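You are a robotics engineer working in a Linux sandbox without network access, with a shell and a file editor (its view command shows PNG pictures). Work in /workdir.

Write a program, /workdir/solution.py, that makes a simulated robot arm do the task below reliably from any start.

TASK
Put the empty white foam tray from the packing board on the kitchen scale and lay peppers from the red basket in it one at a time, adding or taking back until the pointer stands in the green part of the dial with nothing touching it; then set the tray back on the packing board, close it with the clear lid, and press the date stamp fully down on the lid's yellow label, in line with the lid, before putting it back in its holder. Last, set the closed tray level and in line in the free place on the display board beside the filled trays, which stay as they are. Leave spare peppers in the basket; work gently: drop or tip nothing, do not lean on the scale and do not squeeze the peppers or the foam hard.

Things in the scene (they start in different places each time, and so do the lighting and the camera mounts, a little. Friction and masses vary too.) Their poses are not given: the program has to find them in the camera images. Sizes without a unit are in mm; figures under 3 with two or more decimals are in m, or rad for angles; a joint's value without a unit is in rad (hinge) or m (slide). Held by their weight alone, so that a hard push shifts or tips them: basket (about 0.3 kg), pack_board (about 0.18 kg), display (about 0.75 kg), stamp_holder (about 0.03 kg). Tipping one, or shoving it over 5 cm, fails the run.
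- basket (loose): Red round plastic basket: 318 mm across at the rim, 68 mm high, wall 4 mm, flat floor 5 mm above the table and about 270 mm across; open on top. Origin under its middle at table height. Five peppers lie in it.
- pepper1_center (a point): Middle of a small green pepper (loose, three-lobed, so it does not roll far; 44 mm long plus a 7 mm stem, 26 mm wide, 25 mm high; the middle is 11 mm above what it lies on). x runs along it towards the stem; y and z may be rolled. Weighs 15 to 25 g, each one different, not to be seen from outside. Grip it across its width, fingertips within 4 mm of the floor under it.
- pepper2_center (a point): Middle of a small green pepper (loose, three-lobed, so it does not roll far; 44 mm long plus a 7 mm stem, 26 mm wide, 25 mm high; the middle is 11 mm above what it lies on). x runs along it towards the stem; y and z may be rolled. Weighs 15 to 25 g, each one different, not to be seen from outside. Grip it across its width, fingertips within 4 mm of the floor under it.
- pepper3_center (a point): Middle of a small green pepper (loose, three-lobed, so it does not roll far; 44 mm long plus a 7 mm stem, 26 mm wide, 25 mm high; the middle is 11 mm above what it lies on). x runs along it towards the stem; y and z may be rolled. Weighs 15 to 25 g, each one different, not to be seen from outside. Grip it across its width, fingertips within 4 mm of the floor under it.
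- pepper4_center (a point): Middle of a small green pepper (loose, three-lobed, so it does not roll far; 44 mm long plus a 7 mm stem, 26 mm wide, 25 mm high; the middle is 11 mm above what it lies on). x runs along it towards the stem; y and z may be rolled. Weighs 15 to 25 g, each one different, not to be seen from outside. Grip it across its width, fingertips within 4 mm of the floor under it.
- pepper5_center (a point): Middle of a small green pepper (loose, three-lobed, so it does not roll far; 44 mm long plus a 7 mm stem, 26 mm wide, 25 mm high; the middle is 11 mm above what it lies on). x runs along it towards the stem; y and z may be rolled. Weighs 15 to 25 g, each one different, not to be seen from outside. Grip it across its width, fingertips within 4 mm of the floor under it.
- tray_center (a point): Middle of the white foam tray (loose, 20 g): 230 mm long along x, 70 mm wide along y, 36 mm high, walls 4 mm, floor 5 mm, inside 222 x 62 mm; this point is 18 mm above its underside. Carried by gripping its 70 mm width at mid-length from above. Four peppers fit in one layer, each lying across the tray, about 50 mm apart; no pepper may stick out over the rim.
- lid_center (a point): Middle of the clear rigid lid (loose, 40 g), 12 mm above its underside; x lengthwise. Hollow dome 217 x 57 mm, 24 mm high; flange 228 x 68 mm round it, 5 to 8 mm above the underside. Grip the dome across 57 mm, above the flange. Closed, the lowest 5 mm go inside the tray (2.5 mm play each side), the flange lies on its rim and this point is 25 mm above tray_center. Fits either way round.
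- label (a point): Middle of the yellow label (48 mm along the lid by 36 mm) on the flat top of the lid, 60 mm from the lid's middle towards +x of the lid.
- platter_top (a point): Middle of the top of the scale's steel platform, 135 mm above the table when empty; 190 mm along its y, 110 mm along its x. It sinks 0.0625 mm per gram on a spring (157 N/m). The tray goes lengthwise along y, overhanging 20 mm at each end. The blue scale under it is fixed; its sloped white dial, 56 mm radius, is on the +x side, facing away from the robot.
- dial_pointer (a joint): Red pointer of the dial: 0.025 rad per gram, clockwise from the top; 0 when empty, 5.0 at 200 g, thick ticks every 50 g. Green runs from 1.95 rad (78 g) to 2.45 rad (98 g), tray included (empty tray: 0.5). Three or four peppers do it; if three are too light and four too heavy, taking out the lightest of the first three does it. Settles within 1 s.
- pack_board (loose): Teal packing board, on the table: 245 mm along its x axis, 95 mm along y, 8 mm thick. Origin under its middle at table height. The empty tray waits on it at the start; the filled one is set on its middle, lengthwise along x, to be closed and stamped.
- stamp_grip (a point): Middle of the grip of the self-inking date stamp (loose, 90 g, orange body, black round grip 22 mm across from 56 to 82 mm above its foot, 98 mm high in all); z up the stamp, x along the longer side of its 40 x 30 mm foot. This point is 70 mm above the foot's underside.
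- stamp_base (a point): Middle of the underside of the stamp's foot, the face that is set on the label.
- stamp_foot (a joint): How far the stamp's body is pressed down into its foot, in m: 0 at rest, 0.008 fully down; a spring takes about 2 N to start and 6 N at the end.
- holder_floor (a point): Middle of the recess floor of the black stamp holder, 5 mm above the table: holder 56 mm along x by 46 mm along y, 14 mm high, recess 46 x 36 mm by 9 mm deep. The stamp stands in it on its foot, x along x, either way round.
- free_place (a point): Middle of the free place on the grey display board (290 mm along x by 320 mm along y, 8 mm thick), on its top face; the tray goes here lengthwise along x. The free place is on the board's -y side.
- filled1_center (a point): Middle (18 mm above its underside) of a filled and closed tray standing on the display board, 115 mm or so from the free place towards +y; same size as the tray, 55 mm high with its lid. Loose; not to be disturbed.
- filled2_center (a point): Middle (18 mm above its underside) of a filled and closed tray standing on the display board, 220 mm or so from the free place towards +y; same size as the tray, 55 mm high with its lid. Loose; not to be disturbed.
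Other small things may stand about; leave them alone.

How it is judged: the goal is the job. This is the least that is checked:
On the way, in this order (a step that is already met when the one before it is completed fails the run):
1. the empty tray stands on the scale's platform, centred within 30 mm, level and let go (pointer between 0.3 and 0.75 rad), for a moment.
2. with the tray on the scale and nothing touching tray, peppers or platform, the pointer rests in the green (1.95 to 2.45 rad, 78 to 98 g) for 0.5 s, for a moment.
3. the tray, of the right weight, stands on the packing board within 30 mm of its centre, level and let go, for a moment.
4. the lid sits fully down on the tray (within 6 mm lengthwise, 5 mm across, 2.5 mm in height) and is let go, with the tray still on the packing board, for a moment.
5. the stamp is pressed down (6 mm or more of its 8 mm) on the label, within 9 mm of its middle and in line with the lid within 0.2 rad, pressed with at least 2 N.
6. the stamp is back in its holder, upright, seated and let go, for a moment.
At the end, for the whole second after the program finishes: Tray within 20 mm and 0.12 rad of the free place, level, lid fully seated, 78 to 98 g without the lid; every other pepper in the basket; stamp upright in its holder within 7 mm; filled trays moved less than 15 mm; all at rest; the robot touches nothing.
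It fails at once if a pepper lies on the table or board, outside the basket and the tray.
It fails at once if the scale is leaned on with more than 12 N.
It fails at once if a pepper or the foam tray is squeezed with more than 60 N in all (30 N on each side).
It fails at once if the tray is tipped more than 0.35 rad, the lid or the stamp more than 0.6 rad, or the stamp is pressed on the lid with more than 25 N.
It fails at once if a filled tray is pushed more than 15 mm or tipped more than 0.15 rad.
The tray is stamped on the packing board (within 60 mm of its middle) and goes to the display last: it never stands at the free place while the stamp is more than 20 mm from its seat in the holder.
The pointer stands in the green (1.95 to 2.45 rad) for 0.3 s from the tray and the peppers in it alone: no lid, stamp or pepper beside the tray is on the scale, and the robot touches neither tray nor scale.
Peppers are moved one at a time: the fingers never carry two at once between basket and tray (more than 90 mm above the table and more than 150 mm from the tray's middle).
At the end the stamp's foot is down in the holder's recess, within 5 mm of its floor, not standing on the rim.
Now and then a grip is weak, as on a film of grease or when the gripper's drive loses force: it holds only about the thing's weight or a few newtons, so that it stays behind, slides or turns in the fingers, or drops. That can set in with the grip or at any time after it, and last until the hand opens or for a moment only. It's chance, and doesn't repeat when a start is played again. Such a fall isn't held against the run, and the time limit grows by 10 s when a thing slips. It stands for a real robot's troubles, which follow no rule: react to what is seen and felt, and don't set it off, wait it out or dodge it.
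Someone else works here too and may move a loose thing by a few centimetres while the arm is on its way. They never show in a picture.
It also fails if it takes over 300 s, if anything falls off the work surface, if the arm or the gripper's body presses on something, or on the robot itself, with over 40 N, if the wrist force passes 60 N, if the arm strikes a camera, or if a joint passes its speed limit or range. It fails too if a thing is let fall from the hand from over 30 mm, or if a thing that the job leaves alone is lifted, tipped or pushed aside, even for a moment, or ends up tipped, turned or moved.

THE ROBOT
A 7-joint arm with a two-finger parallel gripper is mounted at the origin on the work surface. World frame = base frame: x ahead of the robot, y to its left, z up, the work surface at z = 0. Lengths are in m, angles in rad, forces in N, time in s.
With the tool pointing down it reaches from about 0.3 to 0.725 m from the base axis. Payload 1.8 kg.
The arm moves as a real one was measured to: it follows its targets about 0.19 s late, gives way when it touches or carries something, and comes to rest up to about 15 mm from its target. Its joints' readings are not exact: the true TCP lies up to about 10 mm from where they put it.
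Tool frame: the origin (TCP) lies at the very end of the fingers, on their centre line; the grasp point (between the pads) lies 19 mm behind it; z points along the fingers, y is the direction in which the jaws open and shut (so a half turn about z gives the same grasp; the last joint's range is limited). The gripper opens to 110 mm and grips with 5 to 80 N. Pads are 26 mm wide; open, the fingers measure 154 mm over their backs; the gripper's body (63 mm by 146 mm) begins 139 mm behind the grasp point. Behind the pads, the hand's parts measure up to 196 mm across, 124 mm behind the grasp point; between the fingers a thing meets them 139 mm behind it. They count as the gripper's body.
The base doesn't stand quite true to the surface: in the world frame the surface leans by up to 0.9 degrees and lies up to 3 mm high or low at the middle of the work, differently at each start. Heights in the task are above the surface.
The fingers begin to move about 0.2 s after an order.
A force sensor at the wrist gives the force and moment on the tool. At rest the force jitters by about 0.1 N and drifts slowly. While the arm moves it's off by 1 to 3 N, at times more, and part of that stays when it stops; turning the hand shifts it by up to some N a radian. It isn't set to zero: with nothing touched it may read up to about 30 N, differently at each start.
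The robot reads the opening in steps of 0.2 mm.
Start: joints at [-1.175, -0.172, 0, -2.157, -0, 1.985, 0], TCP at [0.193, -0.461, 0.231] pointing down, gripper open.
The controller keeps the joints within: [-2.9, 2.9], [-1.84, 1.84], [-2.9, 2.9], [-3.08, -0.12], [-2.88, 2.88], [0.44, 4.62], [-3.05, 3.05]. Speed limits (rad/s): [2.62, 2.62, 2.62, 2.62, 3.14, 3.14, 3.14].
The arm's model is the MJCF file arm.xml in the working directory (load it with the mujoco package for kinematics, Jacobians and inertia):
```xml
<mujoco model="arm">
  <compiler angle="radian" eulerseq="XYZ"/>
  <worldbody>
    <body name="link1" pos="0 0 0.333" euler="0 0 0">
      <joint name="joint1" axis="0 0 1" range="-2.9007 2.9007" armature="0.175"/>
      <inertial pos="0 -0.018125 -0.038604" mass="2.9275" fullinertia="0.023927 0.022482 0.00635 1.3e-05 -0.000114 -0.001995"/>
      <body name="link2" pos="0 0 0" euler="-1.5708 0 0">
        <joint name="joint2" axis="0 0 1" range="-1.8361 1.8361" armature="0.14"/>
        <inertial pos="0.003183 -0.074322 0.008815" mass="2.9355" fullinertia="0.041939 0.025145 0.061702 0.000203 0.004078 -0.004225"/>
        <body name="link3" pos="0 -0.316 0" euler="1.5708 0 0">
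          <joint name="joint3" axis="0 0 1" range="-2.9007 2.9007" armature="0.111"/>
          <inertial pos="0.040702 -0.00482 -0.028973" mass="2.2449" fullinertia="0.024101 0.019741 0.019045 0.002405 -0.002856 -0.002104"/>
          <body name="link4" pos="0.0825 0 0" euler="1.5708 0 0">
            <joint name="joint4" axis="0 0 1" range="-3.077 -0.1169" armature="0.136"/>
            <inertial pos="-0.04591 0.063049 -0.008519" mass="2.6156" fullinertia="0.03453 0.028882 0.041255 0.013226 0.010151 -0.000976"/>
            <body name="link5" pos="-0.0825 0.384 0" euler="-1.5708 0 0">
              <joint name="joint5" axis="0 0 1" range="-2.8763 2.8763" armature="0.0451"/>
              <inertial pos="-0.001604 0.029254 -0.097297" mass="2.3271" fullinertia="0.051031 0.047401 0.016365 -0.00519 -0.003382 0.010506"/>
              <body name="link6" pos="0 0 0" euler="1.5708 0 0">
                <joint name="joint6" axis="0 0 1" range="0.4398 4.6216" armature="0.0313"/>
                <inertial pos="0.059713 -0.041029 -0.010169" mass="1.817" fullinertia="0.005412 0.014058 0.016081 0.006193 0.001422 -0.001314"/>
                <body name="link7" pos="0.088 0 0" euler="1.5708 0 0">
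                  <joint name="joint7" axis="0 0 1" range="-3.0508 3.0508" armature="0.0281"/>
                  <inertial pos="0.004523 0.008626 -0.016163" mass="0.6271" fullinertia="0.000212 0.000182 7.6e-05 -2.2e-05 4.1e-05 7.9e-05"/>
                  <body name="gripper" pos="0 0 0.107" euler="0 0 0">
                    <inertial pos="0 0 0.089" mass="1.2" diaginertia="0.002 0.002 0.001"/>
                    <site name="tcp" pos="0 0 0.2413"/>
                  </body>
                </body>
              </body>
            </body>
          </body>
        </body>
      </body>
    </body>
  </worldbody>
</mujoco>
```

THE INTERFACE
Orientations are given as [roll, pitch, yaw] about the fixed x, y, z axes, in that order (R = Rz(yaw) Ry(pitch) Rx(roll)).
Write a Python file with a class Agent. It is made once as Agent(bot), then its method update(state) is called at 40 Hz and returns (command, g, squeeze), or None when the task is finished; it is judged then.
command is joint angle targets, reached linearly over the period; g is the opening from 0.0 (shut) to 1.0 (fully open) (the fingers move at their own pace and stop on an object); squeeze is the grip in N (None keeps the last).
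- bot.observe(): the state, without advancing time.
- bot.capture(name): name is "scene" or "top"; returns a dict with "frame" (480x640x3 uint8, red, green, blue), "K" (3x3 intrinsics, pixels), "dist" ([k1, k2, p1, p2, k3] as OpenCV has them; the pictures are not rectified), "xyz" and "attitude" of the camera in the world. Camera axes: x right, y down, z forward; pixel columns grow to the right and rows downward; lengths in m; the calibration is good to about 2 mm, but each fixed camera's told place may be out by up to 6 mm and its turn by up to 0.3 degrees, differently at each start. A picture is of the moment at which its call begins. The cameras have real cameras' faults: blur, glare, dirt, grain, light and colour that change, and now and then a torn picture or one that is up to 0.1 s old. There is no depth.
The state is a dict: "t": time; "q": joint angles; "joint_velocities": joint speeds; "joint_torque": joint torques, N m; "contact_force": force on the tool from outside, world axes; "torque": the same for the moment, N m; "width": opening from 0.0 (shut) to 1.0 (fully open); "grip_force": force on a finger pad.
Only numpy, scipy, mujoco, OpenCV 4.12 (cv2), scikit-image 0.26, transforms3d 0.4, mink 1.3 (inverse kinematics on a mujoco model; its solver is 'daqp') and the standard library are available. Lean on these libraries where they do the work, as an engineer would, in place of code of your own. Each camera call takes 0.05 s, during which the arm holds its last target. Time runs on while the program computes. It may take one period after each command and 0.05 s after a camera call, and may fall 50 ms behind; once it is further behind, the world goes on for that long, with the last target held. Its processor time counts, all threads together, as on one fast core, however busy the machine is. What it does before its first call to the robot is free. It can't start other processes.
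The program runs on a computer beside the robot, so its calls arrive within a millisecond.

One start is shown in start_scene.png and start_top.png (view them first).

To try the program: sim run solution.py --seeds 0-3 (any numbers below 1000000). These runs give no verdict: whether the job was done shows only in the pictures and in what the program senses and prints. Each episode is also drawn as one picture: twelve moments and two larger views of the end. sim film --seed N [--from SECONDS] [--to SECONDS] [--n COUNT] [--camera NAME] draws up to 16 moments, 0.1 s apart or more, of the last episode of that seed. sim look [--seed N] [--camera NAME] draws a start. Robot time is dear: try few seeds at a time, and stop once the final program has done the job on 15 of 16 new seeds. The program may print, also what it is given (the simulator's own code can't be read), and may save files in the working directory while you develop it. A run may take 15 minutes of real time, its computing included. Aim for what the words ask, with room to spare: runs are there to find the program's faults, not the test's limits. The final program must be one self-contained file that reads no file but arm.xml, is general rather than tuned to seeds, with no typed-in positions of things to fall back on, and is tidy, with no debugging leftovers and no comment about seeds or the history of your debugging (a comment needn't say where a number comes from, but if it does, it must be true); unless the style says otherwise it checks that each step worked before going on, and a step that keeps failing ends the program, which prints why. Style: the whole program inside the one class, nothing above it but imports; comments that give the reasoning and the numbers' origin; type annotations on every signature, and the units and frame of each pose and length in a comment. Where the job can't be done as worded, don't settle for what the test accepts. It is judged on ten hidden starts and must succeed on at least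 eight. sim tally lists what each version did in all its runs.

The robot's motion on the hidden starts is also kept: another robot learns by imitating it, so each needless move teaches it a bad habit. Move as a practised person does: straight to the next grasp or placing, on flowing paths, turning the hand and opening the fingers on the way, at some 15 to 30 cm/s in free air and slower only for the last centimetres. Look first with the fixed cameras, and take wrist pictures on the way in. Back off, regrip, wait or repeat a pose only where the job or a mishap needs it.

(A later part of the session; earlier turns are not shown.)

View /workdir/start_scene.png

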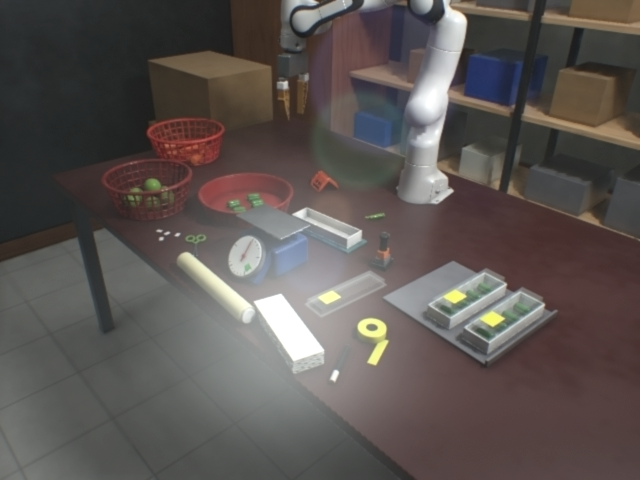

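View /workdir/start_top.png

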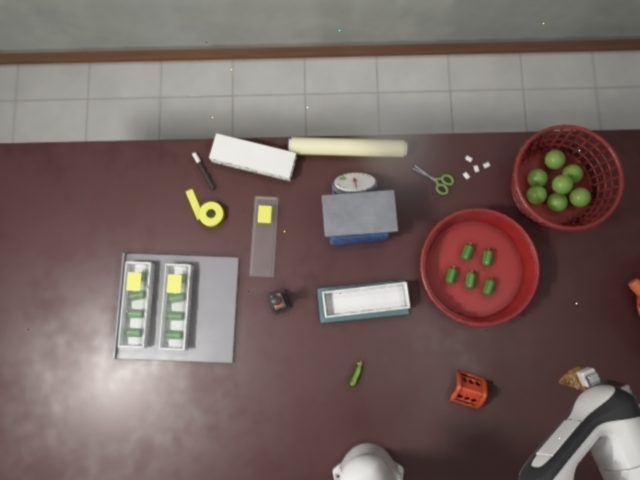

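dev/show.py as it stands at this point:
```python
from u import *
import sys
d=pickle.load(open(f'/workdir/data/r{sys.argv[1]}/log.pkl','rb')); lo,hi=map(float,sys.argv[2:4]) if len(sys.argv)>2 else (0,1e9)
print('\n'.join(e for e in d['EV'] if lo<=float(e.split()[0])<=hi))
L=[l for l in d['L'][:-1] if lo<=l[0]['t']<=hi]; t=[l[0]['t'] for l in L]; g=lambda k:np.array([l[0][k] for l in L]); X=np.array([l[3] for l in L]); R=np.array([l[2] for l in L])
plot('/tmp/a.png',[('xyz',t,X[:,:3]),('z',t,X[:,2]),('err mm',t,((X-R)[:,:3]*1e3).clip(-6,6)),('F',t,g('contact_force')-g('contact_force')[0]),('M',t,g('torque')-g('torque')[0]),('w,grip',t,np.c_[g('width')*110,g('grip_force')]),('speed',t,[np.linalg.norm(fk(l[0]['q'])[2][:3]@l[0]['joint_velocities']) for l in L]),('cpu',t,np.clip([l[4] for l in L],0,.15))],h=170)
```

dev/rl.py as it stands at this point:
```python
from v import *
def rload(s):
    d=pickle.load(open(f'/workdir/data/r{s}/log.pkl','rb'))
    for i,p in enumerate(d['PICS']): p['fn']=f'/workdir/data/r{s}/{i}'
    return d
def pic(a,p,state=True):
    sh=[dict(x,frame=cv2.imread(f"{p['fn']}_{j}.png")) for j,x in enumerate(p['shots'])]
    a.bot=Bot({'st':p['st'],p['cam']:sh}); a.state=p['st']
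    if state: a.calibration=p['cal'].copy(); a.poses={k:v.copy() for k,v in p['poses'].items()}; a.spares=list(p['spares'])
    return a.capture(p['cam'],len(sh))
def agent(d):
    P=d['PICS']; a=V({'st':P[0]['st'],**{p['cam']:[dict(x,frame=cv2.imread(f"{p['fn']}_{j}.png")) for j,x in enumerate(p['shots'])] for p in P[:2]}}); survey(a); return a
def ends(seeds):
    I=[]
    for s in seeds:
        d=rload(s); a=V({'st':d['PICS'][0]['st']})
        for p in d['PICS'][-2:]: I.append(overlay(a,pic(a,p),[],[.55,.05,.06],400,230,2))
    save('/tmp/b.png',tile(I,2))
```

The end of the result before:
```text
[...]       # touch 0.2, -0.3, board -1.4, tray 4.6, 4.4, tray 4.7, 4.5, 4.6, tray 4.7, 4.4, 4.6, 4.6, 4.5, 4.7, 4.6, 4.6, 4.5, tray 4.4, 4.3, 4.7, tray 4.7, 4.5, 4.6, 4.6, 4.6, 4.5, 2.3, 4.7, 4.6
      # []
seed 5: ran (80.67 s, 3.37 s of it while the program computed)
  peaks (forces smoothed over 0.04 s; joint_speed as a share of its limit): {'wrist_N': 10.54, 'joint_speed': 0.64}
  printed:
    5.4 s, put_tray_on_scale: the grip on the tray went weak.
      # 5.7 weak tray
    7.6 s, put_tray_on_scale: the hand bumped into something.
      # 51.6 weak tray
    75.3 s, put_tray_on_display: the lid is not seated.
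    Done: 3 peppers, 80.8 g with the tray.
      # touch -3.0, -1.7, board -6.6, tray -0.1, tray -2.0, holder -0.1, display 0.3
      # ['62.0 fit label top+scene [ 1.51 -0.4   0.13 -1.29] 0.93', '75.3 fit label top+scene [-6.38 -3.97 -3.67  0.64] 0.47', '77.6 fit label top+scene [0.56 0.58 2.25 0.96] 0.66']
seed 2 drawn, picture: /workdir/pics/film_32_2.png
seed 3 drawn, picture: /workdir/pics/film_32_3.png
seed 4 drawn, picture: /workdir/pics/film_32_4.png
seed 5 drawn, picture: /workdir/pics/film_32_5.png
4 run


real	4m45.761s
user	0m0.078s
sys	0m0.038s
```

```bash
cd /workdir/dev; export OMP_NUM_THREADS=1; python show.py 4 0 10; python show.py 4 52 72;  python show.py 2 0 24 | grep -v dial; python show.py 5 4 9; python - <<'E'
from rl import *
I=[]
for s,ts in((4,(4.4,4.7,56.3,56.7)),(3,(68.7,)),(5,(75.3,)),(2,(54.3,))):
    d=rload(s); a=agent(d)
    for t in ts:
        for p in d['PICS']:
            if -.2<p['st']['t']-t<.2 and p['why'] not in('update',):
                c=pic(a,p); T=a.poses['tray']; I.append(overlay(a,c,[('tray',T),('label',a.compose(T,[.06,0,.055,0]))],T[:3]+[0,0,.03],110,90,4))
save('/tmp/b.png',tile(I,4))
E
```

View /tmp/b.png

View /tmp/a.png

```text
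4.4 in_place tray False
4.7 in_place tray False
4.7 fit tray top+scene [ 1.07 -0.3   0.01 19.09] 0.64
4.7 in_place tray False
5.4 in_place tray False
5.4 fit tray top+scene [-0.02  0.07  0.01 -1.45] 0.64
5.4 in_place tray False
6.0 in_place tray False
6.0 fit tray top+scene [ 0.11 -0.03  0.01  1.94] 0.64
8.9 in_place display True
8.9 fit display top+scene [-0.07 -0.19 -0.    0.03] 0.87
8.9 in_place basket True
8.9 fit basket top+scene [-0.53 -0.47 -0.01 -0.06] 0.88
8.9 in_place tray False
8.9 fit tray top+scene [ -0.81  -0.16  -0.   -12.  ] 0.71
8.9 in_place board True
8.9 fit board top+scene [-0.61 -0.65 -0.   -0.81] 0.95
8.9 in_place lid True
8.9 fit stand top+scene [-0.01 -0.02  0.03 -0.  ] 0.59
8.9 fit stand top+scene [ 0.01  0.   -0.01 -0.01] 0.37
8.9 fit stand top+scene [ 0.01  0.   -0.01 -0.01] 0.37
8.9 fit stand top+scene [ 0.01  0.   -0.01 -0.01] 0.37
8.9 fit stand top+scene [ 0.01  0.   -0.01 -0.01] 0.37
8.9 fit stand top+scene [-0.02  0.01 -0.01 -0.  ] 0.57
53.6 in_place lid True
54.4 fit hand top+scene [ 0.03  0.03 -0.03 -0.01] 0.71
54.6 fit lid top+scene [ 0.05 -0.01  0.02  0.05] 0.89
54.6 GRIP lid 54.71 20.0 [  0.42   0.   -10.86] 0.06
54.6 fit tray top+scene [-0.64  0.26  0.01  3.12] 0.71
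56.3 in_place tray False
56.7 in_place tray False
56.7 fit tray top+scene [ -2.55   0.53   0.01 -31.37] 0.65
56.7 in_place tray True
57.8 TOUCH tray 4.62
59.3 TOUCH 4.36
64.9 in_place display True
64.9 fit display top+scene [ 1.74  1.41 -0.01  0.66] 0.86
64.9 in_place basket True
64.9 fit basket top+scene [ 0.57  0.94  0.   -0.08] 0.88
64.9 in_place tray True
64.9 fit tray top+scene [ 2.31 -1.11  0.   29.35] 0.72
64.9 in_place board False
64.9 fit board top+scene [ 2.69  1.83 -0.   -2.17] 0.93
64.9 in_place lid True
64.9 fit stand top+scene [-0.09 -0.06  0.04 -0.  ] 0.58
64.9 fit stand top+scene [ 0.02 -0.04 -0.02  0.  ] 0.3
64.9 fit stand top+scene [ 0.02 -0.04 -0.02  0.  ] 0.3
64.9 fit stand top+scene [ 0.02 -0.04 -0.02  0.  ] 0.3
64.9 fit stand top+scene [ 0.02 -0.04 -0.02  0.  ] 0.3
64.9 fit stand top+scene [-0.13  0.03  0.01 -0.01] 0.57
64.9 in_place lid True
64.9 fit lid top+scene [-0.09 -0.57  0.03  0.25] 0.91
67.1 in_place lid True
67.9 fit hand top+scene [0.02 0.03 0.01 0.  ] 0.64
68.1 fit lid top+scene [-0.06  0.06  0.02 -0.04] 0.91
68.1 GRIP lid 54.71 20.0 [  0.12   0.   -10.25] 0.06
68.1 fit tray top+scene [-0.27  0.63  0.01  4.85] 0.71
70.0 in_place tray False
70.3 in_place tray False
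70.3 fit tray top+scene [ -2.83  -0.12   0.01 -27.91] 0.65
70.3 in_place tray False
71.0 in_place tray False
71.0 fit tray top+scene [ 0.51 -0.91  0.02  8.46] 0.66
71.0 in_place tray False
71.6 in_place tray False
71.6 fit tray top+scene [ 0.48  2.44 -0.01 -7.06] 0.61
71.6 in_place tray True
4.4 in_place tray True
5.3 fit hand top+scene [ 0.02  0.03  0.04 -0.  ] 0.73
5.4 fit tray top+scene [-1.92 -4.23  0.02  0.33] 0.73
5.4 GRIP tray 68.57 14.99 [ 6.36  0.   -9.78] -1.46
9.9 in_place basket True
11.0 TOUCH -4.43
11.3 fit hand top+scene [-0.05  0.07 -0.12  0.02] 0.7
11.5 GRIP pepper 22.7 12.0 [-0.07  0.   -0.48] -0.3
11.5 fit tray top+scene [-0.57  1.35  0.03 -4.75] 0.82
17.0 in_place basket True
17.9 fit hand top+scene [-0.05  0.05 -0.07  0.03] 0.66
18.0 GRIP pepper 22.22 12.78 [-0.29  0.   -1.73] -0.37
18.0 fit tray top+scene [-0.71  0.06  0.03 -3.99] 0.82
18.6 in_place basket True
22.8 in_place display False
22.8 fit display top+scene [-3.45 -7.41  0.   -4.35] 0.78
22.8 in_place basket False
22.8 fit basket top+scene [  -3.37   -6.47   -0.01 -399.54] 0.88
22.8 in_place tray True
22.8 fit tray top+scene [-0.7   0.15  0.03 -4.41] 0.82
22.8 in_place board True
22.8 fit board top+scene [-3.16 -3.78  0.01 15.1 ] 0.95
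22.8 in_place lid False
22.8 fit lid top+scene [ 12.84 -13.88  -0.09  -3.86] 0.84
22.8 fit lid top+scene [ 255.07 -217.93   -0.12 1427.66] 0.33
22.8 fit lid top+scene [ 132.89  -10.87   -0.09 3130.98] 0.56
22.8 fit lid top+scene [ 213.35 -218.94  168.37 1363.9 ] 0.41
22.8 fit lid top+scene [ -5.33 -26.44 168.43  -6.69] 0.35
22.8 fit lid top+scene [  219.71  -185.04   168.34 -1772.33] 0.36
22.8 fit label top+scene [-2.24 -1.44  4.73 -0.75] 0.59
22.8 fit stand top+scene [-0.03  0.04 -0.03 -0.01] 0.6
22.8 fit stand top+scene [ 0.06  0.05  0.06 -0.  ] 0.4
22.8 fit stand top+scene [ 0.06  0.05  0.06 -0.  ] 0.4
22.8 fit stand top+scene [ 0.06  0.05  0.06 -0.  ] 0.4
22.8 fit stand top+scene [ 0.06  0.05  0.06 -0.  ] 0.4
22.8 fit stand top+scene [-0.02  0.01 -0.11  0.01] 0.59
4.4 in_place tray True
5.2 fit hand top+scene [ 0.01  0.02 -0.01  0.01] 0.66
5.4 fit tray top+scene [-0.53 -2.29  0.01  0.25] 0.77
5.4 GRIP tray 68.81 10.76 [ 3.53  0.   -7.92] -1.72
6.9 in_place tray True
```

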